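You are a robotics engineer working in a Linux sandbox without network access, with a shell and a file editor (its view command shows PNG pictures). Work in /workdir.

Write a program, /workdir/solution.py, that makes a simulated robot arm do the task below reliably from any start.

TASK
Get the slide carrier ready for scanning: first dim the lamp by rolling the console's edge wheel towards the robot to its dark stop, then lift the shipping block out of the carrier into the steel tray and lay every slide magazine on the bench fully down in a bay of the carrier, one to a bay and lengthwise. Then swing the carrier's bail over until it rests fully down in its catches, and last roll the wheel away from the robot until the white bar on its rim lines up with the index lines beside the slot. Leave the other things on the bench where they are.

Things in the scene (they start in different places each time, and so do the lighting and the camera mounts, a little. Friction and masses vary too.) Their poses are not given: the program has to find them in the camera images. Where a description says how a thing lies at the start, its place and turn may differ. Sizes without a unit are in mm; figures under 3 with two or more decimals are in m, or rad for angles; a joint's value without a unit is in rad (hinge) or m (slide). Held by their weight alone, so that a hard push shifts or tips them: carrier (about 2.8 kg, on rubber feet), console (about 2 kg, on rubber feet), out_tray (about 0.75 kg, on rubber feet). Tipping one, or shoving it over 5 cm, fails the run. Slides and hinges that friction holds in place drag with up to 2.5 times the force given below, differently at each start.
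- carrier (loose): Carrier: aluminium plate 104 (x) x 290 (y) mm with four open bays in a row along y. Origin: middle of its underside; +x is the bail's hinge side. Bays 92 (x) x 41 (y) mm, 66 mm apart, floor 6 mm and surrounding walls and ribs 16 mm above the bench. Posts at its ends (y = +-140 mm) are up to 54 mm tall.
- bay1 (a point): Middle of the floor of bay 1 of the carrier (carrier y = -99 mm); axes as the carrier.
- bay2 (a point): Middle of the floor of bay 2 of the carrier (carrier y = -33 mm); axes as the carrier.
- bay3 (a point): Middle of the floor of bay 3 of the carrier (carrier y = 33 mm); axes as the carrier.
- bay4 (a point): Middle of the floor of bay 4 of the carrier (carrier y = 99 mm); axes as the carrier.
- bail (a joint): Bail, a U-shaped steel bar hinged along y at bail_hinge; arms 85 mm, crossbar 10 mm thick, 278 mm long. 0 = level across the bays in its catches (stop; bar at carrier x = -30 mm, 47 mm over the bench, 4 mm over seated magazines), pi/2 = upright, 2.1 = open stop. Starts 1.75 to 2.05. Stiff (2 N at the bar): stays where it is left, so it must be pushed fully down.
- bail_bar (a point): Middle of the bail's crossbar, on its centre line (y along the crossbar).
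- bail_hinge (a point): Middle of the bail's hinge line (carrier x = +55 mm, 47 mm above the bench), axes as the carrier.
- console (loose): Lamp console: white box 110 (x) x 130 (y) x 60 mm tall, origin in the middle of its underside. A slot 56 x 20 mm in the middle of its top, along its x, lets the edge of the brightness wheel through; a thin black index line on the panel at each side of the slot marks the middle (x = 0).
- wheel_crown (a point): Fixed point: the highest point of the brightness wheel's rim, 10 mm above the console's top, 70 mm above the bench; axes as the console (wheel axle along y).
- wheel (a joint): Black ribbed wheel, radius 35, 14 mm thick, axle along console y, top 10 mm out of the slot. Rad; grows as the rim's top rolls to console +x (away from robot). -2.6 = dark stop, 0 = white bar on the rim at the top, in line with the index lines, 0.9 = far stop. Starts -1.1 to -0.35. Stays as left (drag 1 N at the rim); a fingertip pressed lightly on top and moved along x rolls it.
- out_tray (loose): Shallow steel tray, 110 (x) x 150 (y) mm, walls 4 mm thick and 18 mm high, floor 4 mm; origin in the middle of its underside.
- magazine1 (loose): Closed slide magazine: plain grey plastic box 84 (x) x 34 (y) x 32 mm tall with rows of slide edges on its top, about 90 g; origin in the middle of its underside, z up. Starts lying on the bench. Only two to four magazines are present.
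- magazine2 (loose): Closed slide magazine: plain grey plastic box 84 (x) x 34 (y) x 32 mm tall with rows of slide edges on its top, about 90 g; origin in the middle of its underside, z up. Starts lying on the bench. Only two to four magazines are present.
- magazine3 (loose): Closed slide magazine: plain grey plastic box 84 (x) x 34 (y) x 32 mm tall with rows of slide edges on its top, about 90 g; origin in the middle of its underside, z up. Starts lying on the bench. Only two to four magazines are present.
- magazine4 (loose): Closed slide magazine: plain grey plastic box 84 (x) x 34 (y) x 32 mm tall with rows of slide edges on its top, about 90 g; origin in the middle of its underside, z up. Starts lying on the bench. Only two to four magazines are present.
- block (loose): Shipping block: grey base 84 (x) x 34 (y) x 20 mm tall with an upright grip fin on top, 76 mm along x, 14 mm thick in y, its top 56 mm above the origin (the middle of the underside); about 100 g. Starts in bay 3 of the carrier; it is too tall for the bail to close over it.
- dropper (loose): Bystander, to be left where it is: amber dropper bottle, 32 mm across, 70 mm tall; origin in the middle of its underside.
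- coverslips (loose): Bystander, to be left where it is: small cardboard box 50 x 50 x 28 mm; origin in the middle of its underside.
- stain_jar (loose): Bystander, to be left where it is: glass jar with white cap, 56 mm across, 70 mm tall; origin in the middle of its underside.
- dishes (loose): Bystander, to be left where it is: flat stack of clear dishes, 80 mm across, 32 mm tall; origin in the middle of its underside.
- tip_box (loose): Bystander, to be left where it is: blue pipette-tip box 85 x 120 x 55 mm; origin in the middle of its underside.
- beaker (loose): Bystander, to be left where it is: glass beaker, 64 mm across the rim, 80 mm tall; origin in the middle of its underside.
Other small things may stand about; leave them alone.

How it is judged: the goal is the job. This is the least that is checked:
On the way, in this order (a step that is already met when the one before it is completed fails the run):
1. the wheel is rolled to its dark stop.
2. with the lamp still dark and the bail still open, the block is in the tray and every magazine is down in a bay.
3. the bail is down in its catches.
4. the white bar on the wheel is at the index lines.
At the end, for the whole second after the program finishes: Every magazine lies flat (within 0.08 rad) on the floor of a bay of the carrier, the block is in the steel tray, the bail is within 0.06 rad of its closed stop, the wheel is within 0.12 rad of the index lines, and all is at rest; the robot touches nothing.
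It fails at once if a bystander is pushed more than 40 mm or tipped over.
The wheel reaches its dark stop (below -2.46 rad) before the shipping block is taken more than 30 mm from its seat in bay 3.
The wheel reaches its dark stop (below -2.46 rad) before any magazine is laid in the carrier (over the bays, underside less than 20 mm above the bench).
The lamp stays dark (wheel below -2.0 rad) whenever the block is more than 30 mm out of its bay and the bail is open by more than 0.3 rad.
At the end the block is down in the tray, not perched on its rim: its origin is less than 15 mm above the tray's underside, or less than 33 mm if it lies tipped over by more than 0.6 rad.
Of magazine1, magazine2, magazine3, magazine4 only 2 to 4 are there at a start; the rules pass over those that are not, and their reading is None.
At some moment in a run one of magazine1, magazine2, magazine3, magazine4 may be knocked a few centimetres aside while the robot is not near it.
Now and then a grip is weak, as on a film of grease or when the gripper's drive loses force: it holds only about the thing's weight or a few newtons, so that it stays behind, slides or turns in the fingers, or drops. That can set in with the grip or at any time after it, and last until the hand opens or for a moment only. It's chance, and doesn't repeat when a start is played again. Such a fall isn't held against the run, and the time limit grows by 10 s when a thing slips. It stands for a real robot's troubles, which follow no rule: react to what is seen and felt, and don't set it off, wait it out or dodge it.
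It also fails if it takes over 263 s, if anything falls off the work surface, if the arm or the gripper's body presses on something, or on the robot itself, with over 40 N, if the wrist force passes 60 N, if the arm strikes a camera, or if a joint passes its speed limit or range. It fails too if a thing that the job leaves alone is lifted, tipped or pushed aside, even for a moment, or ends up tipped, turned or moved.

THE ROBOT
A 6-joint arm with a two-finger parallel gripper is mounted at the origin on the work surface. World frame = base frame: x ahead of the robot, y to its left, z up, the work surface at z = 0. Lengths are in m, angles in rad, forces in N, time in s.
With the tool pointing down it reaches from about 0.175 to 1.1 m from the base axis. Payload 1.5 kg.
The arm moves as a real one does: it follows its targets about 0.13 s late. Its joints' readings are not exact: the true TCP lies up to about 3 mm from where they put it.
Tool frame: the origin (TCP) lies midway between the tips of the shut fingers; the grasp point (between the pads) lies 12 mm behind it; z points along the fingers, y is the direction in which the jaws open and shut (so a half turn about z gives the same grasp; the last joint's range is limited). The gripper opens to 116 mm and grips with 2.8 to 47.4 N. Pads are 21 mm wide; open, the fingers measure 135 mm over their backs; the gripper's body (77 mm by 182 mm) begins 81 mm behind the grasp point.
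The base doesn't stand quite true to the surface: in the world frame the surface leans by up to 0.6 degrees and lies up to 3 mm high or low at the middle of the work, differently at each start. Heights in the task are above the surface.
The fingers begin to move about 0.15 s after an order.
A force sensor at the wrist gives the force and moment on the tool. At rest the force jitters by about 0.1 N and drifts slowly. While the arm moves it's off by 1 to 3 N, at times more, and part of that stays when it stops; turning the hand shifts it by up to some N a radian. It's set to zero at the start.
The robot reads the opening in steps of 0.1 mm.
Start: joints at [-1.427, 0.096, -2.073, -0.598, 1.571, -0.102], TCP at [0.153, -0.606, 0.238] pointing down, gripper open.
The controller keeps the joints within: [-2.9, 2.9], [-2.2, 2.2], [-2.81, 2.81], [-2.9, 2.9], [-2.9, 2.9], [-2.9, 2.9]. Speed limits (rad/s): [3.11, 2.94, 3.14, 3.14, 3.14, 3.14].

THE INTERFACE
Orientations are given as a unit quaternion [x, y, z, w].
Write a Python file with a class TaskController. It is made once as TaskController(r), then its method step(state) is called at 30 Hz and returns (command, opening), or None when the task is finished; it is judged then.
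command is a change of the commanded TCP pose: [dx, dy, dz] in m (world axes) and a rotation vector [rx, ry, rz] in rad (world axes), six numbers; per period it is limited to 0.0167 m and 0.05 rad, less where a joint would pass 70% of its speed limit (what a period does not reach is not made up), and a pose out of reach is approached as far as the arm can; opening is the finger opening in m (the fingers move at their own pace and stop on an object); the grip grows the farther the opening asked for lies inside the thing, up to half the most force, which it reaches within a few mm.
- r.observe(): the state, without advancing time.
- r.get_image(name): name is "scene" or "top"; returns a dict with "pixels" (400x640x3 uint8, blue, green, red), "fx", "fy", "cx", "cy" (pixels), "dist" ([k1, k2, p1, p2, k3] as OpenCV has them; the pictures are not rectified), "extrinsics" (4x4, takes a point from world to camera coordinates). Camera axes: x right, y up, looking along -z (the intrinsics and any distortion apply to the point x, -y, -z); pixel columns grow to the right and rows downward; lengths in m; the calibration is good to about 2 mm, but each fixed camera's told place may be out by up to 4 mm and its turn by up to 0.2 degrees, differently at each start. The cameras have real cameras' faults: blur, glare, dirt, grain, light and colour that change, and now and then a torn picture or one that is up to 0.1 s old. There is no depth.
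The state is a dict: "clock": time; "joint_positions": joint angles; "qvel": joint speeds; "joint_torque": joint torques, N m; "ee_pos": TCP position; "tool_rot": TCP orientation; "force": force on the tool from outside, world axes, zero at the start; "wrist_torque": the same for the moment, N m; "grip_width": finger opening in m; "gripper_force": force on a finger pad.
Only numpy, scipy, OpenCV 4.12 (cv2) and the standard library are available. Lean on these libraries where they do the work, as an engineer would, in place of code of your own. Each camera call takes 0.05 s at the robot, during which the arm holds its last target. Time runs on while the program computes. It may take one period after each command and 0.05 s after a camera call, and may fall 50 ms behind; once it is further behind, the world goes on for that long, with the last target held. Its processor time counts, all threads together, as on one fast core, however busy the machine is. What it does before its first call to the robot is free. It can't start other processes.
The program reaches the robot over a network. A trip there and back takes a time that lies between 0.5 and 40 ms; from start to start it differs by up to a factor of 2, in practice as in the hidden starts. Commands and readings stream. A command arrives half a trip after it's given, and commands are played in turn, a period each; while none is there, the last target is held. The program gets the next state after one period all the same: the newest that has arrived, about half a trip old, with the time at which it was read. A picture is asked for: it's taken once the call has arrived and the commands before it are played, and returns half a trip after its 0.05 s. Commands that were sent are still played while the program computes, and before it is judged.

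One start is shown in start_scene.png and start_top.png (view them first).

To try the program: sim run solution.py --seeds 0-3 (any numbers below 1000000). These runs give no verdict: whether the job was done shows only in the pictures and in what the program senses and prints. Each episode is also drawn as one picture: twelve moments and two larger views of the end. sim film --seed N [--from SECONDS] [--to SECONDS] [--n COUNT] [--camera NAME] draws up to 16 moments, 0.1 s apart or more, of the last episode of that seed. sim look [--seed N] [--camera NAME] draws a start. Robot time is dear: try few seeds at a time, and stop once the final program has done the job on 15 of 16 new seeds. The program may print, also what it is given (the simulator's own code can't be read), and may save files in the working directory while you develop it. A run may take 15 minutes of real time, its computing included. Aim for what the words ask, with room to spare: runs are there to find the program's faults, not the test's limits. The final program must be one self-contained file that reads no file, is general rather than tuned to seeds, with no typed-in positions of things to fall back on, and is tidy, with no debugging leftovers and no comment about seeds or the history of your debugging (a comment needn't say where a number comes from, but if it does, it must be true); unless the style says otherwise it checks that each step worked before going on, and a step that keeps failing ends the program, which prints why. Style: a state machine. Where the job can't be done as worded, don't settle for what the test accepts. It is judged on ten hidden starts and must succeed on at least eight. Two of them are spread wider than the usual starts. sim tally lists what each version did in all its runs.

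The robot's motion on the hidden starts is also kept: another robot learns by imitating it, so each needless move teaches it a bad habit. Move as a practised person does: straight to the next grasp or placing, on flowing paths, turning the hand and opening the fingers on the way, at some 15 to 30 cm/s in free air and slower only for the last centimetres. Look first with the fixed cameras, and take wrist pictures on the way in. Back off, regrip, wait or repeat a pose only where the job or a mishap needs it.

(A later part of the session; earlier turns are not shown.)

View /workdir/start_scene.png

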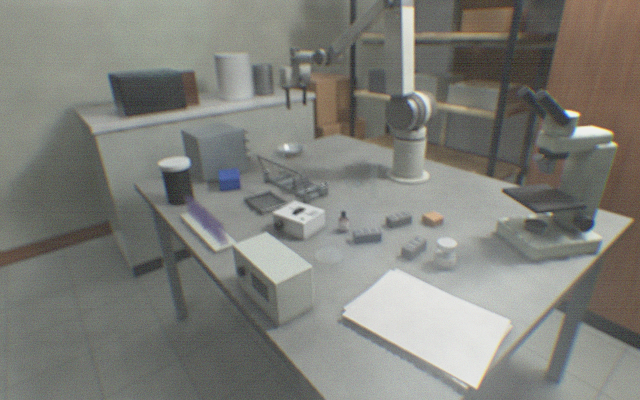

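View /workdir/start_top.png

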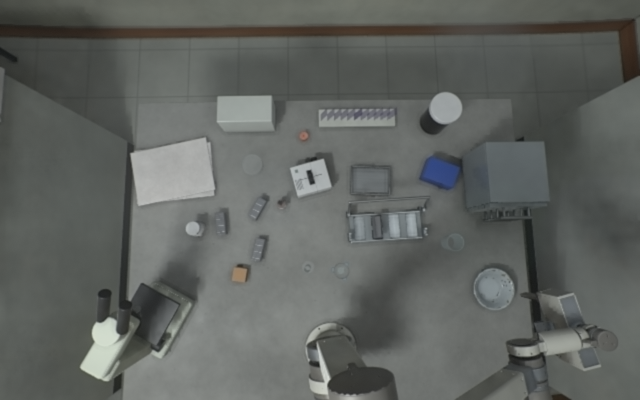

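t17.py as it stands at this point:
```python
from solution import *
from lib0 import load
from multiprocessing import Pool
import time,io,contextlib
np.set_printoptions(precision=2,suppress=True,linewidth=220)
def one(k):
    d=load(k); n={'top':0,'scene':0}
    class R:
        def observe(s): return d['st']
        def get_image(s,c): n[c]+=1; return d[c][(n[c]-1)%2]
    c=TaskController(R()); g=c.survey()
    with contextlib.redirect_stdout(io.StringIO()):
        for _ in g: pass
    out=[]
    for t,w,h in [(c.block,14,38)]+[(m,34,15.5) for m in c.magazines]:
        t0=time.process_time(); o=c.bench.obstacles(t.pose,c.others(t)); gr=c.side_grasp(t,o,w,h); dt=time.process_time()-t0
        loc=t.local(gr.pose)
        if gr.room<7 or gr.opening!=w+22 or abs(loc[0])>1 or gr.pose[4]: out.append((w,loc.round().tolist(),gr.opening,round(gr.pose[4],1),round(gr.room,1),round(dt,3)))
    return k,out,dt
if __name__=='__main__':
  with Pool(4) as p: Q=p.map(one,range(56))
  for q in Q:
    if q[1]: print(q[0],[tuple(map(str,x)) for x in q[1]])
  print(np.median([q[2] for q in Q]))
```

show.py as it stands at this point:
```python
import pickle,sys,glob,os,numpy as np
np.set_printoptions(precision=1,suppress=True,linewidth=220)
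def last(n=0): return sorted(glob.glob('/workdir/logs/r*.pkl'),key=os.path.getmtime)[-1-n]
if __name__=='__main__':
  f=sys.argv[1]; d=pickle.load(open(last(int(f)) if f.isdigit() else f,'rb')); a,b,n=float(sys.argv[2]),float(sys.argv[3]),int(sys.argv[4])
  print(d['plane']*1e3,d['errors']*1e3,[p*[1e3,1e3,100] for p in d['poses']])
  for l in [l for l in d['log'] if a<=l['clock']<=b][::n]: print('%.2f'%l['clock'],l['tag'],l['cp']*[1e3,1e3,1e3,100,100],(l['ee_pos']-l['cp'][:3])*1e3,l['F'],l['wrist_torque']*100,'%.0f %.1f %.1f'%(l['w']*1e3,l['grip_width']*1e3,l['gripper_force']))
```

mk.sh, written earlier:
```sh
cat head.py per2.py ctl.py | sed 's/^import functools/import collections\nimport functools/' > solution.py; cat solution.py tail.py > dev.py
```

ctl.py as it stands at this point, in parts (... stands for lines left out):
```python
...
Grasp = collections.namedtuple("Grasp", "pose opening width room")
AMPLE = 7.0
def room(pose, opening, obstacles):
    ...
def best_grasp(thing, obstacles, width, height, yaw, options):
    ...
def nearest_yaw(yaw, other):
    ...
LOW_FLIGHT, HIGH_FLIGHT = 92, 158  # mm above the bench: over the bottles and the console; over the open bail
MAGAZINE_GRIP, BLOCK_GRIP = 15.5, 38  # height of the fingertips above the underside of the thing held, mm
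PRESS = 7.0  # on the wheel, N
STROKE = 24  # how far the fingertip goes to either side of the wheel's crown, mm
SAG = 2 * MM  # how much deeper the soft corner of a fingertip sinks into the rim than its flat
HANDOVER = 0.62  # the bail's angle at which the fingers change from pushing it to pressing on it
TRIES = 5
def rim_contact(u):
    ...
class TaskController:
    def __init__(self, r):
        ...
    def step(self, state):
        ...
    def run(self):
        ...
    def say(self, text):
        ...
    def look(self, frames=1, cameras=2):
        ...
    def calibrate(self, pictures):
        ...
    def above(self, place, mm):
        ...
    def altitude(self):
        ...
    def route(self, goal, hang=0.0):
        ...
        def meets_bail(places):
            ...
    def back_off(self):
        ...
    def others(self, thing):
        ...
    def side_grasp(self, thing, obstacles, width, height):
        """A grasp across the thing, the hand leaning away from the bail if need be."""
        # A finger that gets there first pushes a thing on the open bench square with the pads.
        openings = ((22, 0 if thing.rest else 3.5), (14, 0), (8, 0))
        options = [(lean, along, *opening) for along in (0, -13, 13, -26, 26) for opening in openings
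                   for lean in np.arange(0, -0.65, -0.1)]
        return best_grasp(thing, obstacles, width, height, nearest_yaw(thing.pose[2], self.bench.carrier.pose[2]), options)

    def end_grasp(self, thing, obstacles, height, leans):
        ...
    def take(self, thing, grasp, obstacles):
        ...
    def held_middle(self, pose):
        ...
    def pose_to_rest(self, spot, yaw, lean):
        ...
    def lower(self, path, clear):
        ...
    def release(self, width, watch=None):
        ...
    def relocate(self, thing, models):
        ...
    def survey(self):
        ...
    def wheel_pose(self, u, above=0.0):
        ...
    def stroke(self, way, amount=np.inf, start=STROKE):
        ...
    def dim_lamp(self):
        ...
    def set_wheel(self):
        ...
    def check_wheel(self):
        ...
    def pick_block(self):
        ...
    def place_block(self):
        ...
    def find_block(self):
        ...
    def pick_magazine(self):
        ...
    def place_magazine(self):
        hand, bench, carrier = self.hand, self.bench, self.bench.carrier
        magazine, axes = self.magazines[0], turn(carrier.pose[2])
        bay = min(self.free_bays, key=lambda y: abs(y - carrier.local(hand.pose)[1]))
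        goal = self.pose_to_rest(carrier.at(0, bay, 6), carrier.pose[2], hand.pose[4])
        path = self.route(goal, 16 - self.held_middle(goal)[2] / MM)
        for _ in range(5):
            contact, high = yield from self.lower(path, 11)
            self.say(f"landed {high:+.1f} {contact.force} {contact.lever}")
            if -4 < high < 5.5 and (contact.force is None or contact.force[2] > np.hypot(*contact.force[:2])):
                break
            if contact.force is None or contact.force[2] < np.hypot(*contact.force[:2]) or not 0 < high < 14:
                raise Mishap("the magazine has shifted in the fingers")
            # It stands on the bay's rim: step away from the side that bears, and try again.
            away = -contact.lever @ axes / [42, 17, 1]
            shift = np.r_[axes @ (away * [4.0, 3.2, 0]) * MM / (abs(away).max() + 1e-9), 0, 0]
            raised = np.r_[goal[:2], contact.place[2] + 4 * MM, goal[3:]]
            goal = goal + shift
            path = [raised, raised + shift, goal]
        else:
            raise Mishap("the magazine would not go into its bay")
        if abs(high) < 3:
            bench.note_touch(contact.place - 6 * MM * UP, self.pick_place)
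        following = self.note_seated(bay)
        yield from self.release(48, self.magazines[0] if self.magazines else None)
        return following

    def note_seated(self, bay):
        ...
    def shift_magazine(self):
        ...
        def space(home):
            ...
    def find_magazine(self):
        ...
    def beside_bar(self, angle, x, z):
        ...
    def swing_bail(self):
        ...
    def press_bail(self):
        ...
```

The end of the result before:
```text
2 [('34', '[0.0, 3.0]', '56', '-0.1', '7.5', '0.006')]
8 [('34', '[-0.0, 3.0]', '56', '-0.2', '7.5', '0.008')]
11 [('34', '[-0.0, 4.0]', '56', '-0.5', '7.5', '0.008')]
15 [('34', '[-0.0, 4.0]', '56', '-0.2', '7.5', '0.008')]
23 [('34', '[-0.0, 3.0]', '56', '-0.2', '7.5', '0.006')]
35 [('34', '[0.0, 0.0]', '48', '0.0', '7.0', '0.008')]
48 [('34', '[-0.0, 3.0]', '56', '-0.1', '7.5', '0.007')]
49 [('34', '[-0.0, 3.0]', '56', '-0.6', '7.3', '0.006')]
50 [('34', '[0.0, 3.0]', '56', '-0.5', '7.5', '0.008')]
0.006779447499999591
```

```bash
cd /workdir && python3 - <<'E'
s=open('ctl.py').read()
s=s.replace('''                   for lean in np.arange(0, -0.65, -0.1)]
''','''                   for lean in np.arange(0, -0.65, -0.1)]
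        options.sort(key=lambda o: abs(o[0]) / 0.1 + abs(o[1]) / 11 - o[2] / 3)
''')
s=s.replace('''        bay = min(self.free_bays, key=lambda y: abs(y - carrier.local(hand.pose)[1]))
''','''        bay = min(self.free_bays, key=lambda y: abs(y - carrier.local(hand.pose)[1]))
        if hand.pose[4] < -0.25:  # a leaning hand keeps as far as it can from what stands near the base
            bay = max(self.free_bays, key=lambda y: np.linalg.norm(carrier.at(0, y)))
''')
open('ctl.py','w').write(s)
E
sh mk.sh; export OMP_NUM_THREADS=1 OPENBLAS_NUM_THREADS=1; python3 t17.py; sim run dev.py --seeds 100-102
```

```text
2 [('34', '[0.0, 3.0]', '56', '-0.1', '7.5', '0.009')]
8 [('34', '[-13.0, 4.0]', '56', '0.0', '7.5', '0.007')]
11 [('34', '[-26.0, 3.0]', '56', '0.0', '7.5', '0.008')]
15 [('34', '[-13.0, 4.0]', '56', '0.0', '7.2', '0.008')]
23 [('34', '[-0.0, 3.0]', '56', '-0.2', '7.5', '0.01')]
35 [('34', '[26.0, 3.0]', '56', '0.0', '7.5', '0.007')]
48 [('34', '[-0.0, 3.0]', '56', '-0.1', '7.5', '0.007')]
49 [('34', '[-26.0, 3.0]', '56', '-0.1', '7.5', '0.009')]
50 [('34', '[0.0, 3.0]', '56', '-0.5', '7.5', '0.012')]
0.007096603000001034
seed 100: ran (50.58 s, 1.68 s of it while the program computed)
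  peaks (forces smoothed over 0.04 s; joint_speed as a share of its limit): {'wrist_N': 22.42, 'joint_speed': 0.29}
  printed:
       0.2 s  found 2 magazines; the bail stands at 2.01 rad
       9.8 s  the wheel met its dark stop after 2.14 rad
      16.6 s  the block is in the tray -1.9
      16.7 s  the next magazine has moved by 37 mm
      17.0 s  grasp [ 0.02541665 -0.00649954] (56, 34, 7.5) lean 0.0
      20.2 s  width 34.2
      24.2 s  landed +0.3 [-2.51689638  1.78007637 11.7060274 ] [ 0.00069459 -0.01149229  0.        ]
      24.2 s  a magazine is down in bay 4
      24.6 s  grasp [0.00109145 0.00332547] (56, 34, 7.5) lean 0.0
      28.5 s  width 33.9
      33.0 s  landed +0.2 [-1.26020963  0.70732725  7.4662453 ] [-0.02268118  0.00580377  0.        ]
      33.0 s  a magazine is down in bay 3
      38.4 s  the bail is down in its catches +0.5
      45.6 s  wheel reckoned at -0.006, seen at -0.3273941912858434
      45.6 s  check_wheel: the white bar is -0.33 rad off
      49.1 s  wheel reckoned at -0.003, seen at -0.0557957623461004
      49.1 s  done
    logs/r221997_6590.pkl
seed 101: ran (57.13 s, 1.57 s of it while the program computed)
  peaks (forces smoothed over 0.04 s; joint_speed as a share of its limit): {'wrist_N': 23.01, 'joint_speed': 0.34}
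  printed:
       0.2 s  found 3 magazines; the bail stands at 1.97 rad
       9.6 s  the wheel met its dark stop after 1.72 rad
      16.5 s  the block is in the tray -0.3
      16.9 s  grasp [-0.00152671  0.00314947] (56, 34, 7.5) lean 0.0
      21.3 s  width 33.9
      24.7 s  landed +0.2 [-2.29597063  0.43904435 10.36820348] [ 0.00058697  0.01612059 -0.        ]
      24.7 s  a magazine is down in bay 4
      25.1 s  grasp [0.00085583 0.00339375] (56, 34, 7.5) lean 0.0
      27.9 s  width 33.9
      31.2 s  landed +4.7 [-1.21134275  0.55868162  5.40689146] [ 0.03770986 -0.01799219  0.        ]
      31.2 s  a magazine is down in bay 3
      31.6 s  grasp [-0.00025996  0.00349033] (56, 34, 7.5) lean 0.0
      35.2 s  width 33.9
      39.5 s  landed -0.7 [-2.44809351  1.30101655 11.11657031] [-0.01211326  0.00748323  0.        ]
      39.5 s  a magazine is down in bay 2
      45.0 s  the bail is down in its catches -0.8
      52.1 s  wheel reckoned at -0.008, seen at -0.24057154224773225
      52.1 s  check_wheel: the white bar is -0.24 rad off
      55.6 s  wheel reckoned at +0.005, seen at -0.021325003218771843
      55.6 s  done
    logs/r222008_6592.pkl
seed 102: ran (61.18 s, 2.35 s of it while the program computed)
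  peaks (forces smoothed over 0.04 s; joint_speed as a share of its limit): {'wrist_N': 35.98, 'joint_speed': 0.4}
  printed:
       0.2 s  found 2 magazines; the bail stands at 1.97 rad
       9.8 s  the wheel met its dark stop after 1.74 rad
      15.8 s  place_block: the block landed 11 mm above the tray's floor
      18.6 s  block found [ 0.71029868 -0.10238524  0.16678597] 4.0
      18.6 s  the block is in the tray
      18.6 s  grasp [0.00184039 0.00297707] (56, 34, 7.5) lean 0.0
      21.2 s  pick_magazine: a finger landed on something
      23.2 s  magazine found [ 0.44067678  0.23100872 -0.3705101 ] 0.0 0.9765894356433447
      23.2 s  grasp [ 0.01338517 -0.00144468] (56, 34, 7.5) lean 0.0
      26.6 s  width 35.2
      30.6 s  landed +8.9 [0.40580614 0.67087203 5.55805492] [-0.05250956  0.00302346  0.        ]
      31.6 s  landed +6.9 [-0.13238419  1.09915925  5.23552277] [-0.06276702 -0.00181269  0.        ]
      32.5 s  landed +8.2 [-4.20201549  0.72112959 12.21169049] [ 0.02547688 -0.00113151  0.        ]
      33.6 s  landed +6.7 [1.08610712 0.96000303 5.94252503] [-0.06233994 -0.00053059  0.        ]
      34.8 s  landed +3.9 [-1.18686897 -1.13316431  5.30324669] [-0.05364761  0.01203051  0.        ]
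      34.8 s  a magazine is down in bay 4
      35.2 s  grasp [-0.00092411  0.0033758 ] (56, 34, 7.5) lean 0.0
      39.0 s  width 33.9
      43.6 s  landed -0.4 [-6.5924295   2.70353733 14.98325419] [ 0.00790976  0.0117478  -0.        ]
      43.6 s  a magazine is down in bay 3
      48.8 s  the bail is down in its catches +1.2
      56.2 s  wheel reckoned at +0.007, seen at -0.22769613019515172
      56.2 s  check_wheel: the white bar is -0.23 rad off
      59.7 s  wheel reckoned at -0.003, seen at -0.041414108669537875
      59.7 s  done
    logs/r222020_6593.pkl
seed 100 drawn, picture: /workdir/pics/film_68_100.png
seed 101 drawn, picture: /workdir/pics/film_68_101.png
seed 102 drawn, picture: /workdir/pics/film_68_102.png
3 run
```

View /workdir/pics/film_68_102.png

```bash
cd /workdir && export OMP_NUM_THREADS=1 OPENBLAS_NUM_THREADS=1; cat > dips.py <<'E'
from show import *
for f in sys.argv[1:]:
    d=pickle.load(open(f,'rb')); print(f)
    for l in d['log']:
        if l['tag'].startswith(('place','shift')) and 'release' not in l['tag'] and l['gripper_force']<20: print('  %.2f'%l['clock'],l['tag'],'z %.0f w %.1f f %.1f'%(l['ee_pos'][2]*1e3,l['grip_width']*1e3,l['gripper_force']),l['F'])
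E
python3 dips.py logs/r221997_6590.pkl logs/r222008_6592.pkl logs/r222020_6593.pkl; python3 show.py logs/r222020_6593.pkl 15.3 16 1; python3 show.py logs/r222020_6593.pkl 30.2 35.2 3;  python3 show.py logs/r222008_6592.pkl 30.3 31.5 2; sim tally | tail -2
```

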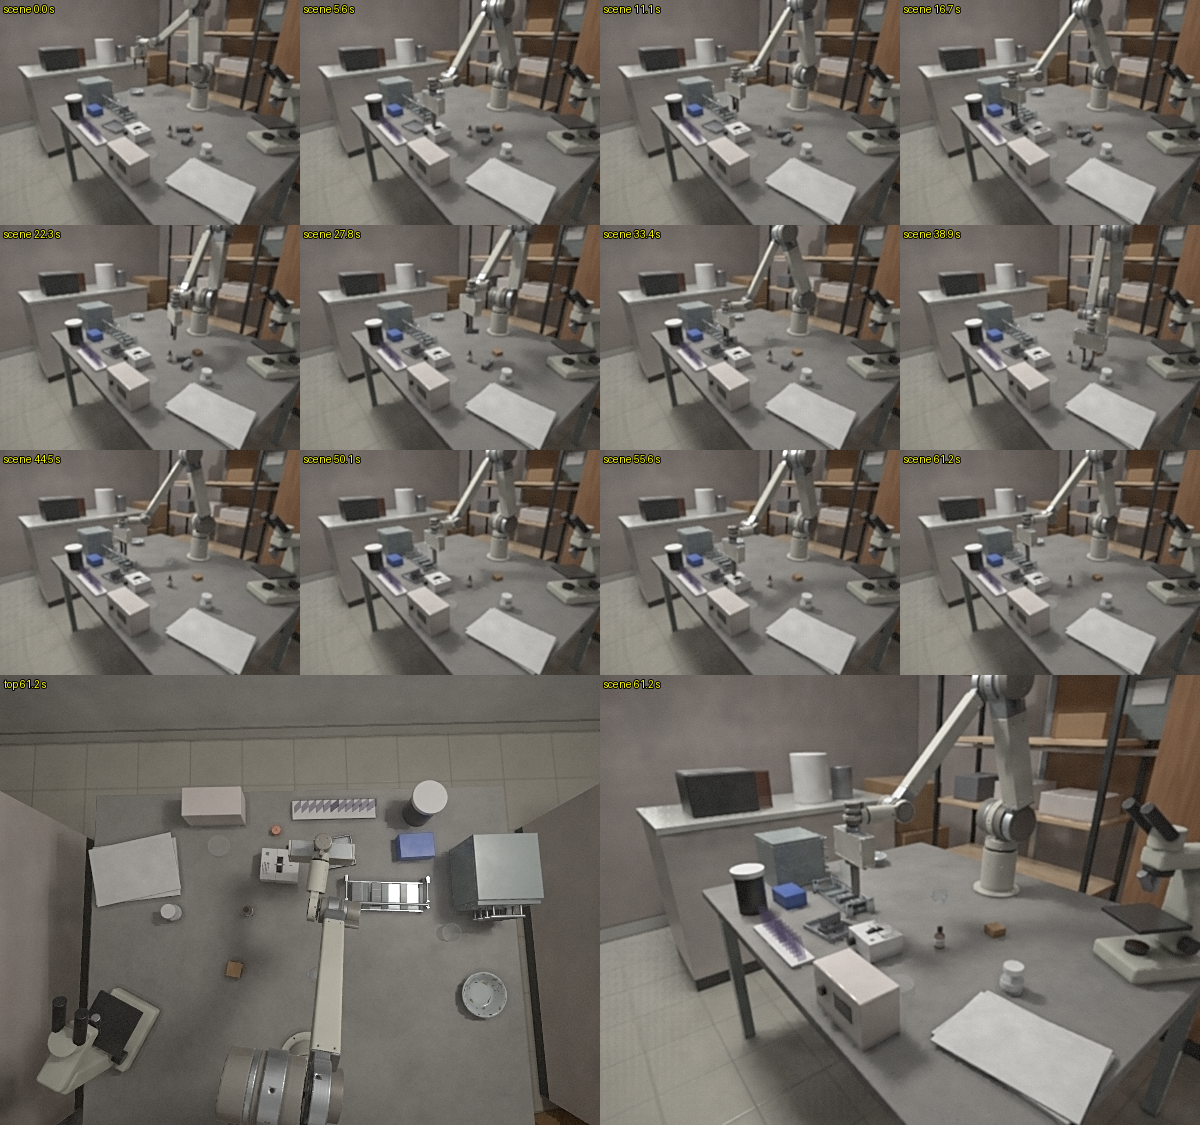

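```text
logs/r221997_6590.pkl
logs/r222008_6592.pkl
  28.17 place_magazine/lower/travel z 16 w 33.9 f 8.2 [-0.1 -0.1 -1.3]
  28.20 place_magazine/lower/travel z 19 w 33.9 f 5.8 [-0.2  0.1 -1.3]
logs/r222020_6593.pkl
  13.44 place_block/lower/travel z 54 w 13.9 f 9.0 [ 0.5 -0.8 -1.4]
  13.47 place_block/lower/travel z 61 w 13.9 f 6.8 [ 0.7  0.2 -1.1]
  13.51 place_block/lower/travel z 68 w 13.9 f 6.3 [ 0.3  0.1 -1.3]
[-5.   5.2  5.2] [[-2.3 -1.3  0.3  1.5 -0.5 -0.8]
 [ 0.3 -0.9 -2.9  0.5 -0.2  0.2]] [array([660.9,  77.4,  -8.8]), array([ 549.8, -287. ,   -5.1]), array([ 708.6, -105.5,   16.3]), array([400.5, 199.5, -55.4]), array([474.1, 302. ,  26.7])]
15.31 place_block/lower/travel [ 709.1 -104.7   55.5   16.3    0. ] [ 4.1 -4.1 19.5] [-0.3 -0.1  0.5] [ 1.9 -2.6  0.1] 5 13.8 23.7
15.34 place_block/lower/travel [ 709.1 -104.7   53.6   16.3    0. ] [ 3.8 -4.  17.6] [-0.6 -0.5  0.4] [ 0.8 -1.1  0.6] 5 13.8 23.7
15.38 place_block/lower/travel [ 709.1 -104.7   51.9   16.3    0. ] [ 3.3 -3.7 15.7] [-0.2 -0.4  0.2] [ 2.4 -0.8  0.2] 5 13.8 23.7
15.41 place_block/lower/travel [ 709.1 -104.7   50.5   16.3    0. ] [ 2.7 -3.3 13.8] [-0.2 -0.3  0.1] [ 1.6 -1.3 -0.8] 5 13.8 23.7
15.44 place_block/lower/travel [ 709.  -104.7   49.1   16.3    0. ] [ 2.2 -2.9 12.2] [-0.4  0.1  0.2] [ 0.4 -0.6  0.8] 5 13.8 23.7
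15.47 place_block/lower/travel [ 709.  -104.7   48.    16.3    0. ] [ 1.8 -2.4 10.8] [-0.2 -0.3 -0.5] [ 0.9 -0.1  1.5] 5 13.8 23.7
15.51 place_block/lower/travel [ 709.  -104.7   46.9   16.3    0. ] [ 1.5 -2.   9.5] [-0.3 -0.2 -0.1] [ 2.2 -1.1  0.3] 5 13.8 23.7
15.54 place_block/lower/travel [ 709.  -104.7   46.    16.3    0. ] [ 1.2 -1.7  8.5] [ 0.  -0.3  0.1] [ 1.2 -1.9  0.8] 5 13.8 23.7
15.57 place_block/lower/travel [ 709.  -104.7   45.1   16.3    0. ] [ 1.1 -1.4  7.5] [ 0.2 -0.   0.4] [ 2.2 -0.8 -0.1] 5 13.8 23.7
15.61 place_block/lower/travel [ 709.  -104.7   44.4   16.3    0. ] [ 0.9 -1.1  6.8] [ 0.2  0.1 -0.1] [ 0.6  0.3 -1.2] 5 13.8 23.7
15.64 place_block/lower/travel [ 709.  -104.7   43.8   16.3    0. ] [ 0.8 -0.9  6.1] [ 0.3  0.3 -0.2] [ 1.2  0.7 -1.7] 5 13.8 23.7
15.68 place_block/lower/travel/ease_off [ 709.  -104.7   50.5   16.3    0. ] [ 1.2 -0.9 -1.5] [1.4 0.6 5.7] [ 7.4 -4.7 -1.6] 5 13.8 23.7
15.71 place_block/lower/travel/ease_off [ 709.  -104.7   50.5   16.3    0. ] [ 1.7 -0.9 -1.9] [1.1 1.2 7.8] [20.5  2.1 -2. ] 5 13.8 23.7
15.74 place_block/lower/travel/ease_off [ 709.  -104.7   50.5   16.3    0. ] [ 2.1 -0.8 -2.2] [2.3 1.2 9.4] [ 22.1 -20.5  -0.7] 5 13.8 23.7
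15.78 back_off/release/wait [ 709.  -104.7   48.3   16.3    0. ] [ 2.  -0.7  0. ] [1.  0.2 7.9] [-0.5  4.  -1.3] 28 13.8 23.7
15.81 back_off/release/wait [ 709.  -104.7   48.3   16.3    0. ] [ 2.  -0.7  0.1] [-0.6 -0.2  5. ] [-5.3 37.7 -0.5] 28 13.8 23.7
15.84 back_off/release/wait [ 709.  -104.7   48.3   16.3    0. ] [ 1.9 -0.7  0.2] [-0.4 -0.2  3.7] [-5.5 33.6  0.9] 28 13.8 23.7
15.88 back_off/release/wait [ 709.  -104.7   48.3   16.3    0. ] [ 1.9 -0.7  0.3] [ 0.8 -0.3  5.3] [-9.   2.4  2.1] 28 13.8 23.7
15.91 back_off/release/wait [ 709.  -104.7   48.3   16.3    0. ] [ 1.8 -0.7  0.2] [ 1.  -0.3  5.4] [-8.2  1.6  0.4] 28 13.8 23.7
15.94 back_off/release/wait [ 709.  -104.7   48.3   16.3    0. ] [ 1.8 -0.7  0.2] [0.6 0.  2.1] [ 0.2 -5.8  0.4] 28 14.2 0.0
15.97 back_off/release/wait [ 709.  -104.7   48.3   16.3    0. ] [ 1.1 -0.5 -0.3] [ 0.2 -0.2  0.9] [-0.7 -3.  -1.6] 28 16.5 0.0
[-5.   5.2  5.2] [[-2.3 -1.3  0.3  1.5 -0.5 -0.8]
 [ 0.3 -0.9 -2.9  0.5 -0.2  0.2]] [array([660.9,  77.4,  -8.8]), array([ 549.8, -287. ,   -5.1]), array([ 708.6, -105.5,   16.3]), array([400.5, 199.5, -55.4]), array([474.1, 302. ,  26.7])]
30.23 place_magazine/lower/travel [ 568.2 -188.3   26.4   -5.1    0. ] [ 0.4 -0.7  3.4] [-0.1  0.   0. ] [ 1.1 -2.4  0.8] 25 33.9 23.7
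30.32 place_magazine/lower/travel [ 568.2 -188.3   25.1   -5.1    0. ] [ 0.3 -0.6  3.2] [-0.1  0.   0.2] [ 1.3 -2.2 -0.2] 25 33.9 23.7
30.43 place_magazine/lower/travel [ 568.2 -188.3   23.8   -5.1    0. ] [ 0.2 -0.6  3.1] [-0.1  0.   0. ] [ 0.6 -2.   0.2] 25 33.9 23.7
30.52 place_magazine/lower/travel/ease_off [ 568.2 -188.3   27.6   -5.1    0. ] [ 0.5 -0.6 -1.8] [-0.2  1.   5.9] [26.8 32.2 -3.5] 25 33.9 23.7
30.62 place_magazine/lower/travel [ 568.2 -188.3   27.5   -5.1    0. ] [ 0.6 -0.7 -1.8] [0.5 0.6 5.9] [18.9 18.2 -4.3] 25 33.9 23.7
30.73 place_magazine/lower/travel [ 569.3 -188.4   30.2   -5.1    0. ] [-0.6 -0.5 -4.4] [0.9 0.2 4.6] [ 7.6  3.  -1.6] 25 33.9 23.7
30.82 place_magazine/lower/travel [ 571.3 -188.5   29.9   -5.1    0. ] [-3.6  0.  -3.2] [-0.  -0.1 -0.2] [ 1.  -1.1  0. ] 25 33.9 23.7
30.93 place_magazine/lower/travel [ 572.  -188.6   28.5   -5.1    0. ] [-4.5  0.2 -0.5] [ 0.1 -0.   0.3] [ 1.6 -3.4  0.1] 25 33.9 23.7
31.02 place_magazine/lower/travel [ 572.1 -188.6   27.2   -5.1    0. ] [-4.8  0.2  0.8] [-0.1  0.2 -0.2] [ 1.6 -1.  -0.1] 25 33.9 23.7
31.12 place_magazine/lower/travel [ 572.2 -188.6   25.9   -5.1    0. ] [-3.1 -0.6  3.1] [-0.1  0.2  0.1] [ 0.5 -2.7  0.8] 25 33.9 23.7
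31.23 place_magazine/lower/travel [ 572.2 -188.6   24.6   -5.1    0. ] [-1.7 -1.2  4.1] [0.1 0.  0.3] [ 2.2 -4.  -0.3] 25 33.9 23.7
31.32 place_magazine/lower/travel [ 572.2 -188.6   23.4   -5.1    0. ] [-1.6 -1.3  3.3] [ 0.1  0.1 -0. ] [ 1.  -3.1  0.3] 25 33.9 23.7
31.43 place_magazine/lower/travel [ 572.2 -188.6   22.1   -5.1    0. ] [-0.9 -1.5  3.1] [-1.2  0.7  4.9] [23.2 47.6 -3.7] 25 33.9 23.7
31.52 place_magazine/lower/travel/ease_off [ 572.2 -188.6   26.    -5.1    0. ] [-0.3 -1.8 -1.8] [-0.1  1.3  5.5] [33.5 31.4 -8.4] 25 33.9 23.7
31.62 place_magazine/lower/travel [ 572.2 -188.6   25.4   -5.1    0. ] [-0.1 -1.8 -1.5] [-0.8 -0.9  4.7] [-17.9  47.4   4.4] 25 33.9 23.7
31.73 place_magazine/lower/travel [ 572.8 -188.5   27.8   -5.1    0. ] [-0.5 -1.4 -3.9] [-0.9 -1.   4.4] [-20.8  41.4   4.9] 25 33.9 23.7
31.82 place_magazine/lower/travel [ 574.4 -188.4   28.4   -5.1    0. ] [-2.4 -0.8 -3.6] [-0.   0.2 -0.3] [-0.  -1.8 -0.4] 25 33.9 23.7
31.93 place_magazine/lower/travel [ 575.5 -188.2   27.7   -5.1    0. ] [-3.1 -0.2 -0.9] [-0.2  0.3  0.2] [1.1 0.4 0.2] 25 33.9 23.7
32.02 place_magazine/lower/travel [ 576.  -188.2   26.6   -5.1    0. ] [-1.5 -0.3  1.7] [ 0.   0.2 -0.3] [ 1.4 -1.5 -1.3] 25 33.9 23.7
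32.12 place_magazine/lower/travel [ 576.2 -188.2   25.3   -5.1    0. ] [ 0.2 -0.6  4. ] [0.2 0.  0. ] [ 1.3 -2.8  0.2] 25 33.9 23.7
32.23 place_magazine/lower/travel [ 576.2 -188.2   24.1   -5.1    0. ] [ 0.8 -0.7  5.6] [-0.  -0.1  0. ] [ 2.  -1.7  1. ] 25 33.9 23.7
32.33 place_magazine/lower/travel [ 576.2 -188.2   22.8   -5.1    0. ] [ 0.2 -0.4  4.8] [-0.3  0.  -0.2] [ 1.  -2.1  1.3] 25 33.9 23.7
32.42 place_magazine/lower/travel/ease_off [ 576.2 -188.2   26.9   -5.1    0. ] [-0.  -0.3 -1.5] [-4.3  0.6 11.9] [18.6 71.6  1.4] 25 33.9 23.7
32.52 place_magazine/lower/travel [ 576.2 -188.2   26.3   -5.1    0. ] [ 1.4 -1.  -0.7] [-3.   0.5 10.1] [13.9 54.4  2.5] 25 33.9 23.7
32.62 place_magazine/lower/travel [ 575.6 -188.1   29.1   -5.1    0. ] [ 1.9 -0.9 -3.3] [ 0.1 -0.3  2.7] [ -5.  -15.7   0.4] 25 33.9 23.7
32.73 place_magazine/lower/travel [ 573.6 -188.1   29.6   -5.1    0. ] [ 2.9 -0.6 -3.3] [-0.2  0.3 -0.4] [0.6 0.1 1.4] 25 33.9 23.7
32.83 place_magazine/lower/travel [ 572.6 -188.    28.5   -5.1    0. ] [ 4.9 -1.   1.5] [0.1 0.  0.4] [ 0.9 -4.5 -0. ] 25 33.9 23.7
32.92 place_magazine/lower/travel [ 572.3 -188.    27.2   -5.1    0. ] [ 5.1 -1.   4.5] [0.1 0.1 0.2] [-0.9 -4.5 -0.8] 25 33.9 23.7
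33.02 place_magazine/lower/travel [ 572.2 -188.    25.9   -5.1    0. ] [2.4 0.2 4.1] [-0.1 -1.1 -0.1] [-23.8  -4.4   6.6] 25 33.9 23.7
33.12 place_magazine/lower/travel [ 572.2 -188.    24.6   -5.1    0. ] [1.4 0.3 4.9] [-0.6 -2.  -0.3] [-44.2  12.   10.4] 25 33.9 23.7
33.23 place_magazine/lower/travel [ 572.2 -188.    23.4   -5.1    0. ] [1.7 0.3 5.9] [-0.  -0.5  0.1] [-10.   -1.3   2.4] 25 33.9 23.7
33.33 place_magazine/lower/travel [ 572.2 -188.    22.1   -5.1    0. ] [1.4 0.3 5.1] [ 0.2 -1.4  0. ] [-30.3  -1.    7.7] 25 33.9 23.7
33.42 place_magazine/lower/travel [ 572.2 -188.    20.8   -5.1    0. ] [1.1 0.4 4.1] [-0.1 -1.9  0.3] [-44.9  -1.7  10.3] 25 33.9 23.7
33.52 place_magazine/lower/travel/ease_off [ 572.2 -188.    25.3   -5.1    0. ] [ 1.2  0.1 -1.9] [1.3 1.2 6.1] [22.3  1.7 -5. ] 25 33.9 23.7
33.62 place_magazine/lower/travel [ 572.2 -188.    24.6   -5.1    0. ] [ 1.  -0.2 -1.5] [-0.2  1.2  4.5] [31.  29.5 -5.6] 25 33.9 23.7
33.73 place_magazine/lower/travel [ 572.7 -188.    27.2   -5.1    0. ] [ 0.2 -0.5 -3.9] [ 0.8 -0.1  3. ] [ 1.4 -4.8 -1.6] 25 33.9 23.7
33.83 place_magazine/lower/travel [ 574.1 -187.9   28.2   -5.1    0. ] [-2.5 -0.2 -4.3] [-0.4  0.1 -0.4] [ 0.4 -1.1 -0.3] 25 33.9 23.7
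33.92 place_magazine/lower/travel [ 575.3 -187.8   27.7   -5.1    0. ] [-3.7 -0.3 -1.6] [-0.   0.1  0.1] [-0.  -1.6  0.2] 25 33.9 23.7
34.02 place_magazine/lower/travel [ 575.9 -187.8   26.7   -5.1    0. ] [-4.5 -0.2 -0. ] [ 0.1 -0.  -0.5] [ 1.  -3.2 -0.7] 25 33.9 23.7
34.12 place_magazine/lower/travel [ 576.2 -187.7   25.4   -5.1    0. ] [-4.8 -0.3  1.2] [-0.1  0.1 -0.3] [ 3.3 -0.5 -0.9] 25 33.9 23.7
34.23 place_magazine/lower/travel [ 576.2 -187.7   24.1   -5.1    0. ] [-3.3 -1.   3.4] [-0.  -0.1  0.1] [ 1.5 -1.4  0.4] 25 33.9 23.7
34.33 place_magazine/lower/travel [ 576.2 -187.7   22.8   -5.1    0. ] [-2.  -1.6  4. ] [0.1 0.1 0.2] [-0.2 -2.6 -0.6] 25 33.9 23.7
34.42 place_magazine/lower/travel [ 576.2 -187.7   21.6   -5.1    0. ] [-1.8 -1.6  3.2] [ 0.1  0.2 -0. ] [-0.8 -2.   0.8] 25 33.9 23.7
34.52 place_magazine/lower/travel [ 576.2 -187.7   20.3   -5.1    0. ] [-1.3 -1.8  2.8] [-0.2  0.4  2.7] [12.9 17.2 -2.6] 25 33.9 23.7
34.62 place_magazine/lower/travel [ 576.2 -187.7   19.    -5.1    0. ] [-0.5 -1.7  3.1] [-1.7 -0.4  5.2] [-4.8 69.6  4.4] 25 33.9 23.7
34.73 place_magazine/lower/travel/ease_off [ 576.2 -187.7   22.9   -5.1    0. ] [ 0.1 -1.4 -1.9] [-1.3 -0.9  5.7] [-18.9  57.    5.8] 25 33.9 23.7
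34.83 place_magazine/release/wait [ 576.2 -187.7   20.7   -5.1    0. ] [ 0.3 -1.1 -0. ] [-1.8 -1.5  4.6] [-27.6  69.9   7.6] 48 33.9 23.7
35.08 place_magazine/release/fingers_still [ 576.2 -187.7   20.7   -5.1    0. ] [ 0.5 -0.3 -0.1] [-0.1  0.1  0.5] [ 0.4 -0.2 -0.6] 48 45.0 0.0
35.17 place_magazine/release/fingers_still [ 576.2 -187.7   20.7   -5.1    0. ] [ 0.5 -0.3 -0.1] [0.1 0.1 0.7] [ 1.  -1.5  0.2] 48 47.7 0.0
[-3.1  4.8 -6. ] [[ 0.1  0.3 -2.3 -0.4  0.3  1.1]
 [-0.6  0.3 -1.5 -0.6 -1.2  0.9]] [array([653.8,  78.8,  11.9]), array([ 454.1, -151.2,    1.8]), array([ 633.1, -306.6,    1.4]), array([515.5, 175.8, -24.7]), array([396.2, 167.9,  45.1]), array([551.8, 295. ,   7.4])]
30.30 place_magazine/lower/travel [ 453.8 -118.4   32.1    1.8    0. ] [0.1 0.7 5.3] [-0.   0.  -0.3] [ 1.2 -1.9 -1.5] 25 33.8 23.7
30.37 place_magazine/lower/travel [ 453.8 -118.4   31.     1.8    0. ] [-0.   0.3  4.3] [-0.2  0.2  0. ] [ 0.5 -1.3 -2.6] 25 33.8 23.7
30.43 place_magazine/lower/travel [ 453.8 -118.4   30.1    1.8    0. ] [-0.2  0.1  3.6] [-0.   0.1 -0.4] [ 1.8 -2.3 -3.1] 25 33.8 23.7
30.50 place_magazine/lower/travel [ 453.8 -118.4   29.2    1.8    0. ] [-0.1 -0.2  3.2] [-0.2  0.2 -0. ] [ 0.6 -2.4 -2.9] 25 33.8 23.7
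30.57 place_magazine/lower/travel [ 453.8 -118.4   28.4    1.8    0. ] [ 0.3 -0.5  3.3] [0.1 0.  0.1] [ 1.4 -3.6 -2.1] 25 33.8 23.7
30.63 place_magazine/lower/travel [ 453.8 -118.4   27.5    1.8    0. ] [ 0.5 -0.6  3.3] [0.1 0.1 0.3] [ 1.8 -1.8 -2.3] 25 33.8 23.7
30.70 place_magazine/lower/travel [ 453.8 -118.4   26.7    1.8    0. ] [ 0.5 -0.7  3.2] [-0.1  0.2 -0.1] [ 2.8 -1.  -1. ] 25 33.8 23.7
30.77 place_magazine/lower/travel [ 453.8 -118.4   25.8    1.8    0. ] [ 0.4 -0.6  3.1] [ 0.1 -0.2  0.1] [ 1.3 -2.7 -3.2] 25 33.8 23.7
30.83 place_magazine/lower/travel [ 453.8 -118.4   24.9    1.8    0. ] [ 0.3 -0.6  3.1] [ 0.1 -0.   0. ] [ 2.5 -1.1 -1.8] 25 33.8 23.7
30.90 place_magazine/lower/travel [ 453.8 -118.4   24.1    1.8    0. ] [ 0.2 -0.6  3. ] [ 0.1 -0.3  0.2] [ 1.6 -2.8 -2.5] 25 33.8 23.7
30.97 place_magazine/lower/travel [ 453.8 -118.4   23.2    1.8    0. ] [ 0.1 -0.5  2.9] [-0.1 -0.  -0.2] [ 1.6 -4.  -3.7] 25 33.8 23.7
31.03 place_magazine/lower/travel [ 453.8 -118.4   22.4    1.8    0. ] [-0.  -0.5  2.8] [-0.  -0.  -0.1] [ 2.3 -2.  -2.6] 25 33.8 23.7
31.10 place_magazine/lower/travel/ease_off [ 453.8 -118.4   25.9    1.8    0. ] [ 0.  -0.5 -1.5] [-1.   0.4  3.8] [ 4.   4.3 -2. ] 25 33.8 23.7
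31.17 place_magazine/lower/travel/ease_off [ 453.8 -118.4   25.9    1.8    0. ] [ 0.7 -0.8 -1.8] [-1.7  0.8  7.3] [ 7.  14.3 -2.5] 25 33.8 23.7
31.23 place_magazine/release/wait [ 453.8 -118.4   24.2    1.8    0. ] [ 1.  -0.9  0.2] [-0.2  0.4  1.4] [10.4 -4.7 -0.6] 48 33.8 23.7
31.30 place_magazine/release [ 453.8 -118.4   24.2    1.8    0. ] [ 0.8 -0.8  0.3] [ 0.1 -0.1  0.5] [-0.6 -7.4 -2.7] 48 33.8 23.7
version 9, dev.py: 3 runs, on seeds 100-102; peak wrist force 36 N, highest fall 0 mm, largest shift of a thing to be left alone 0 mm
The program as it stands hasn't run.
```

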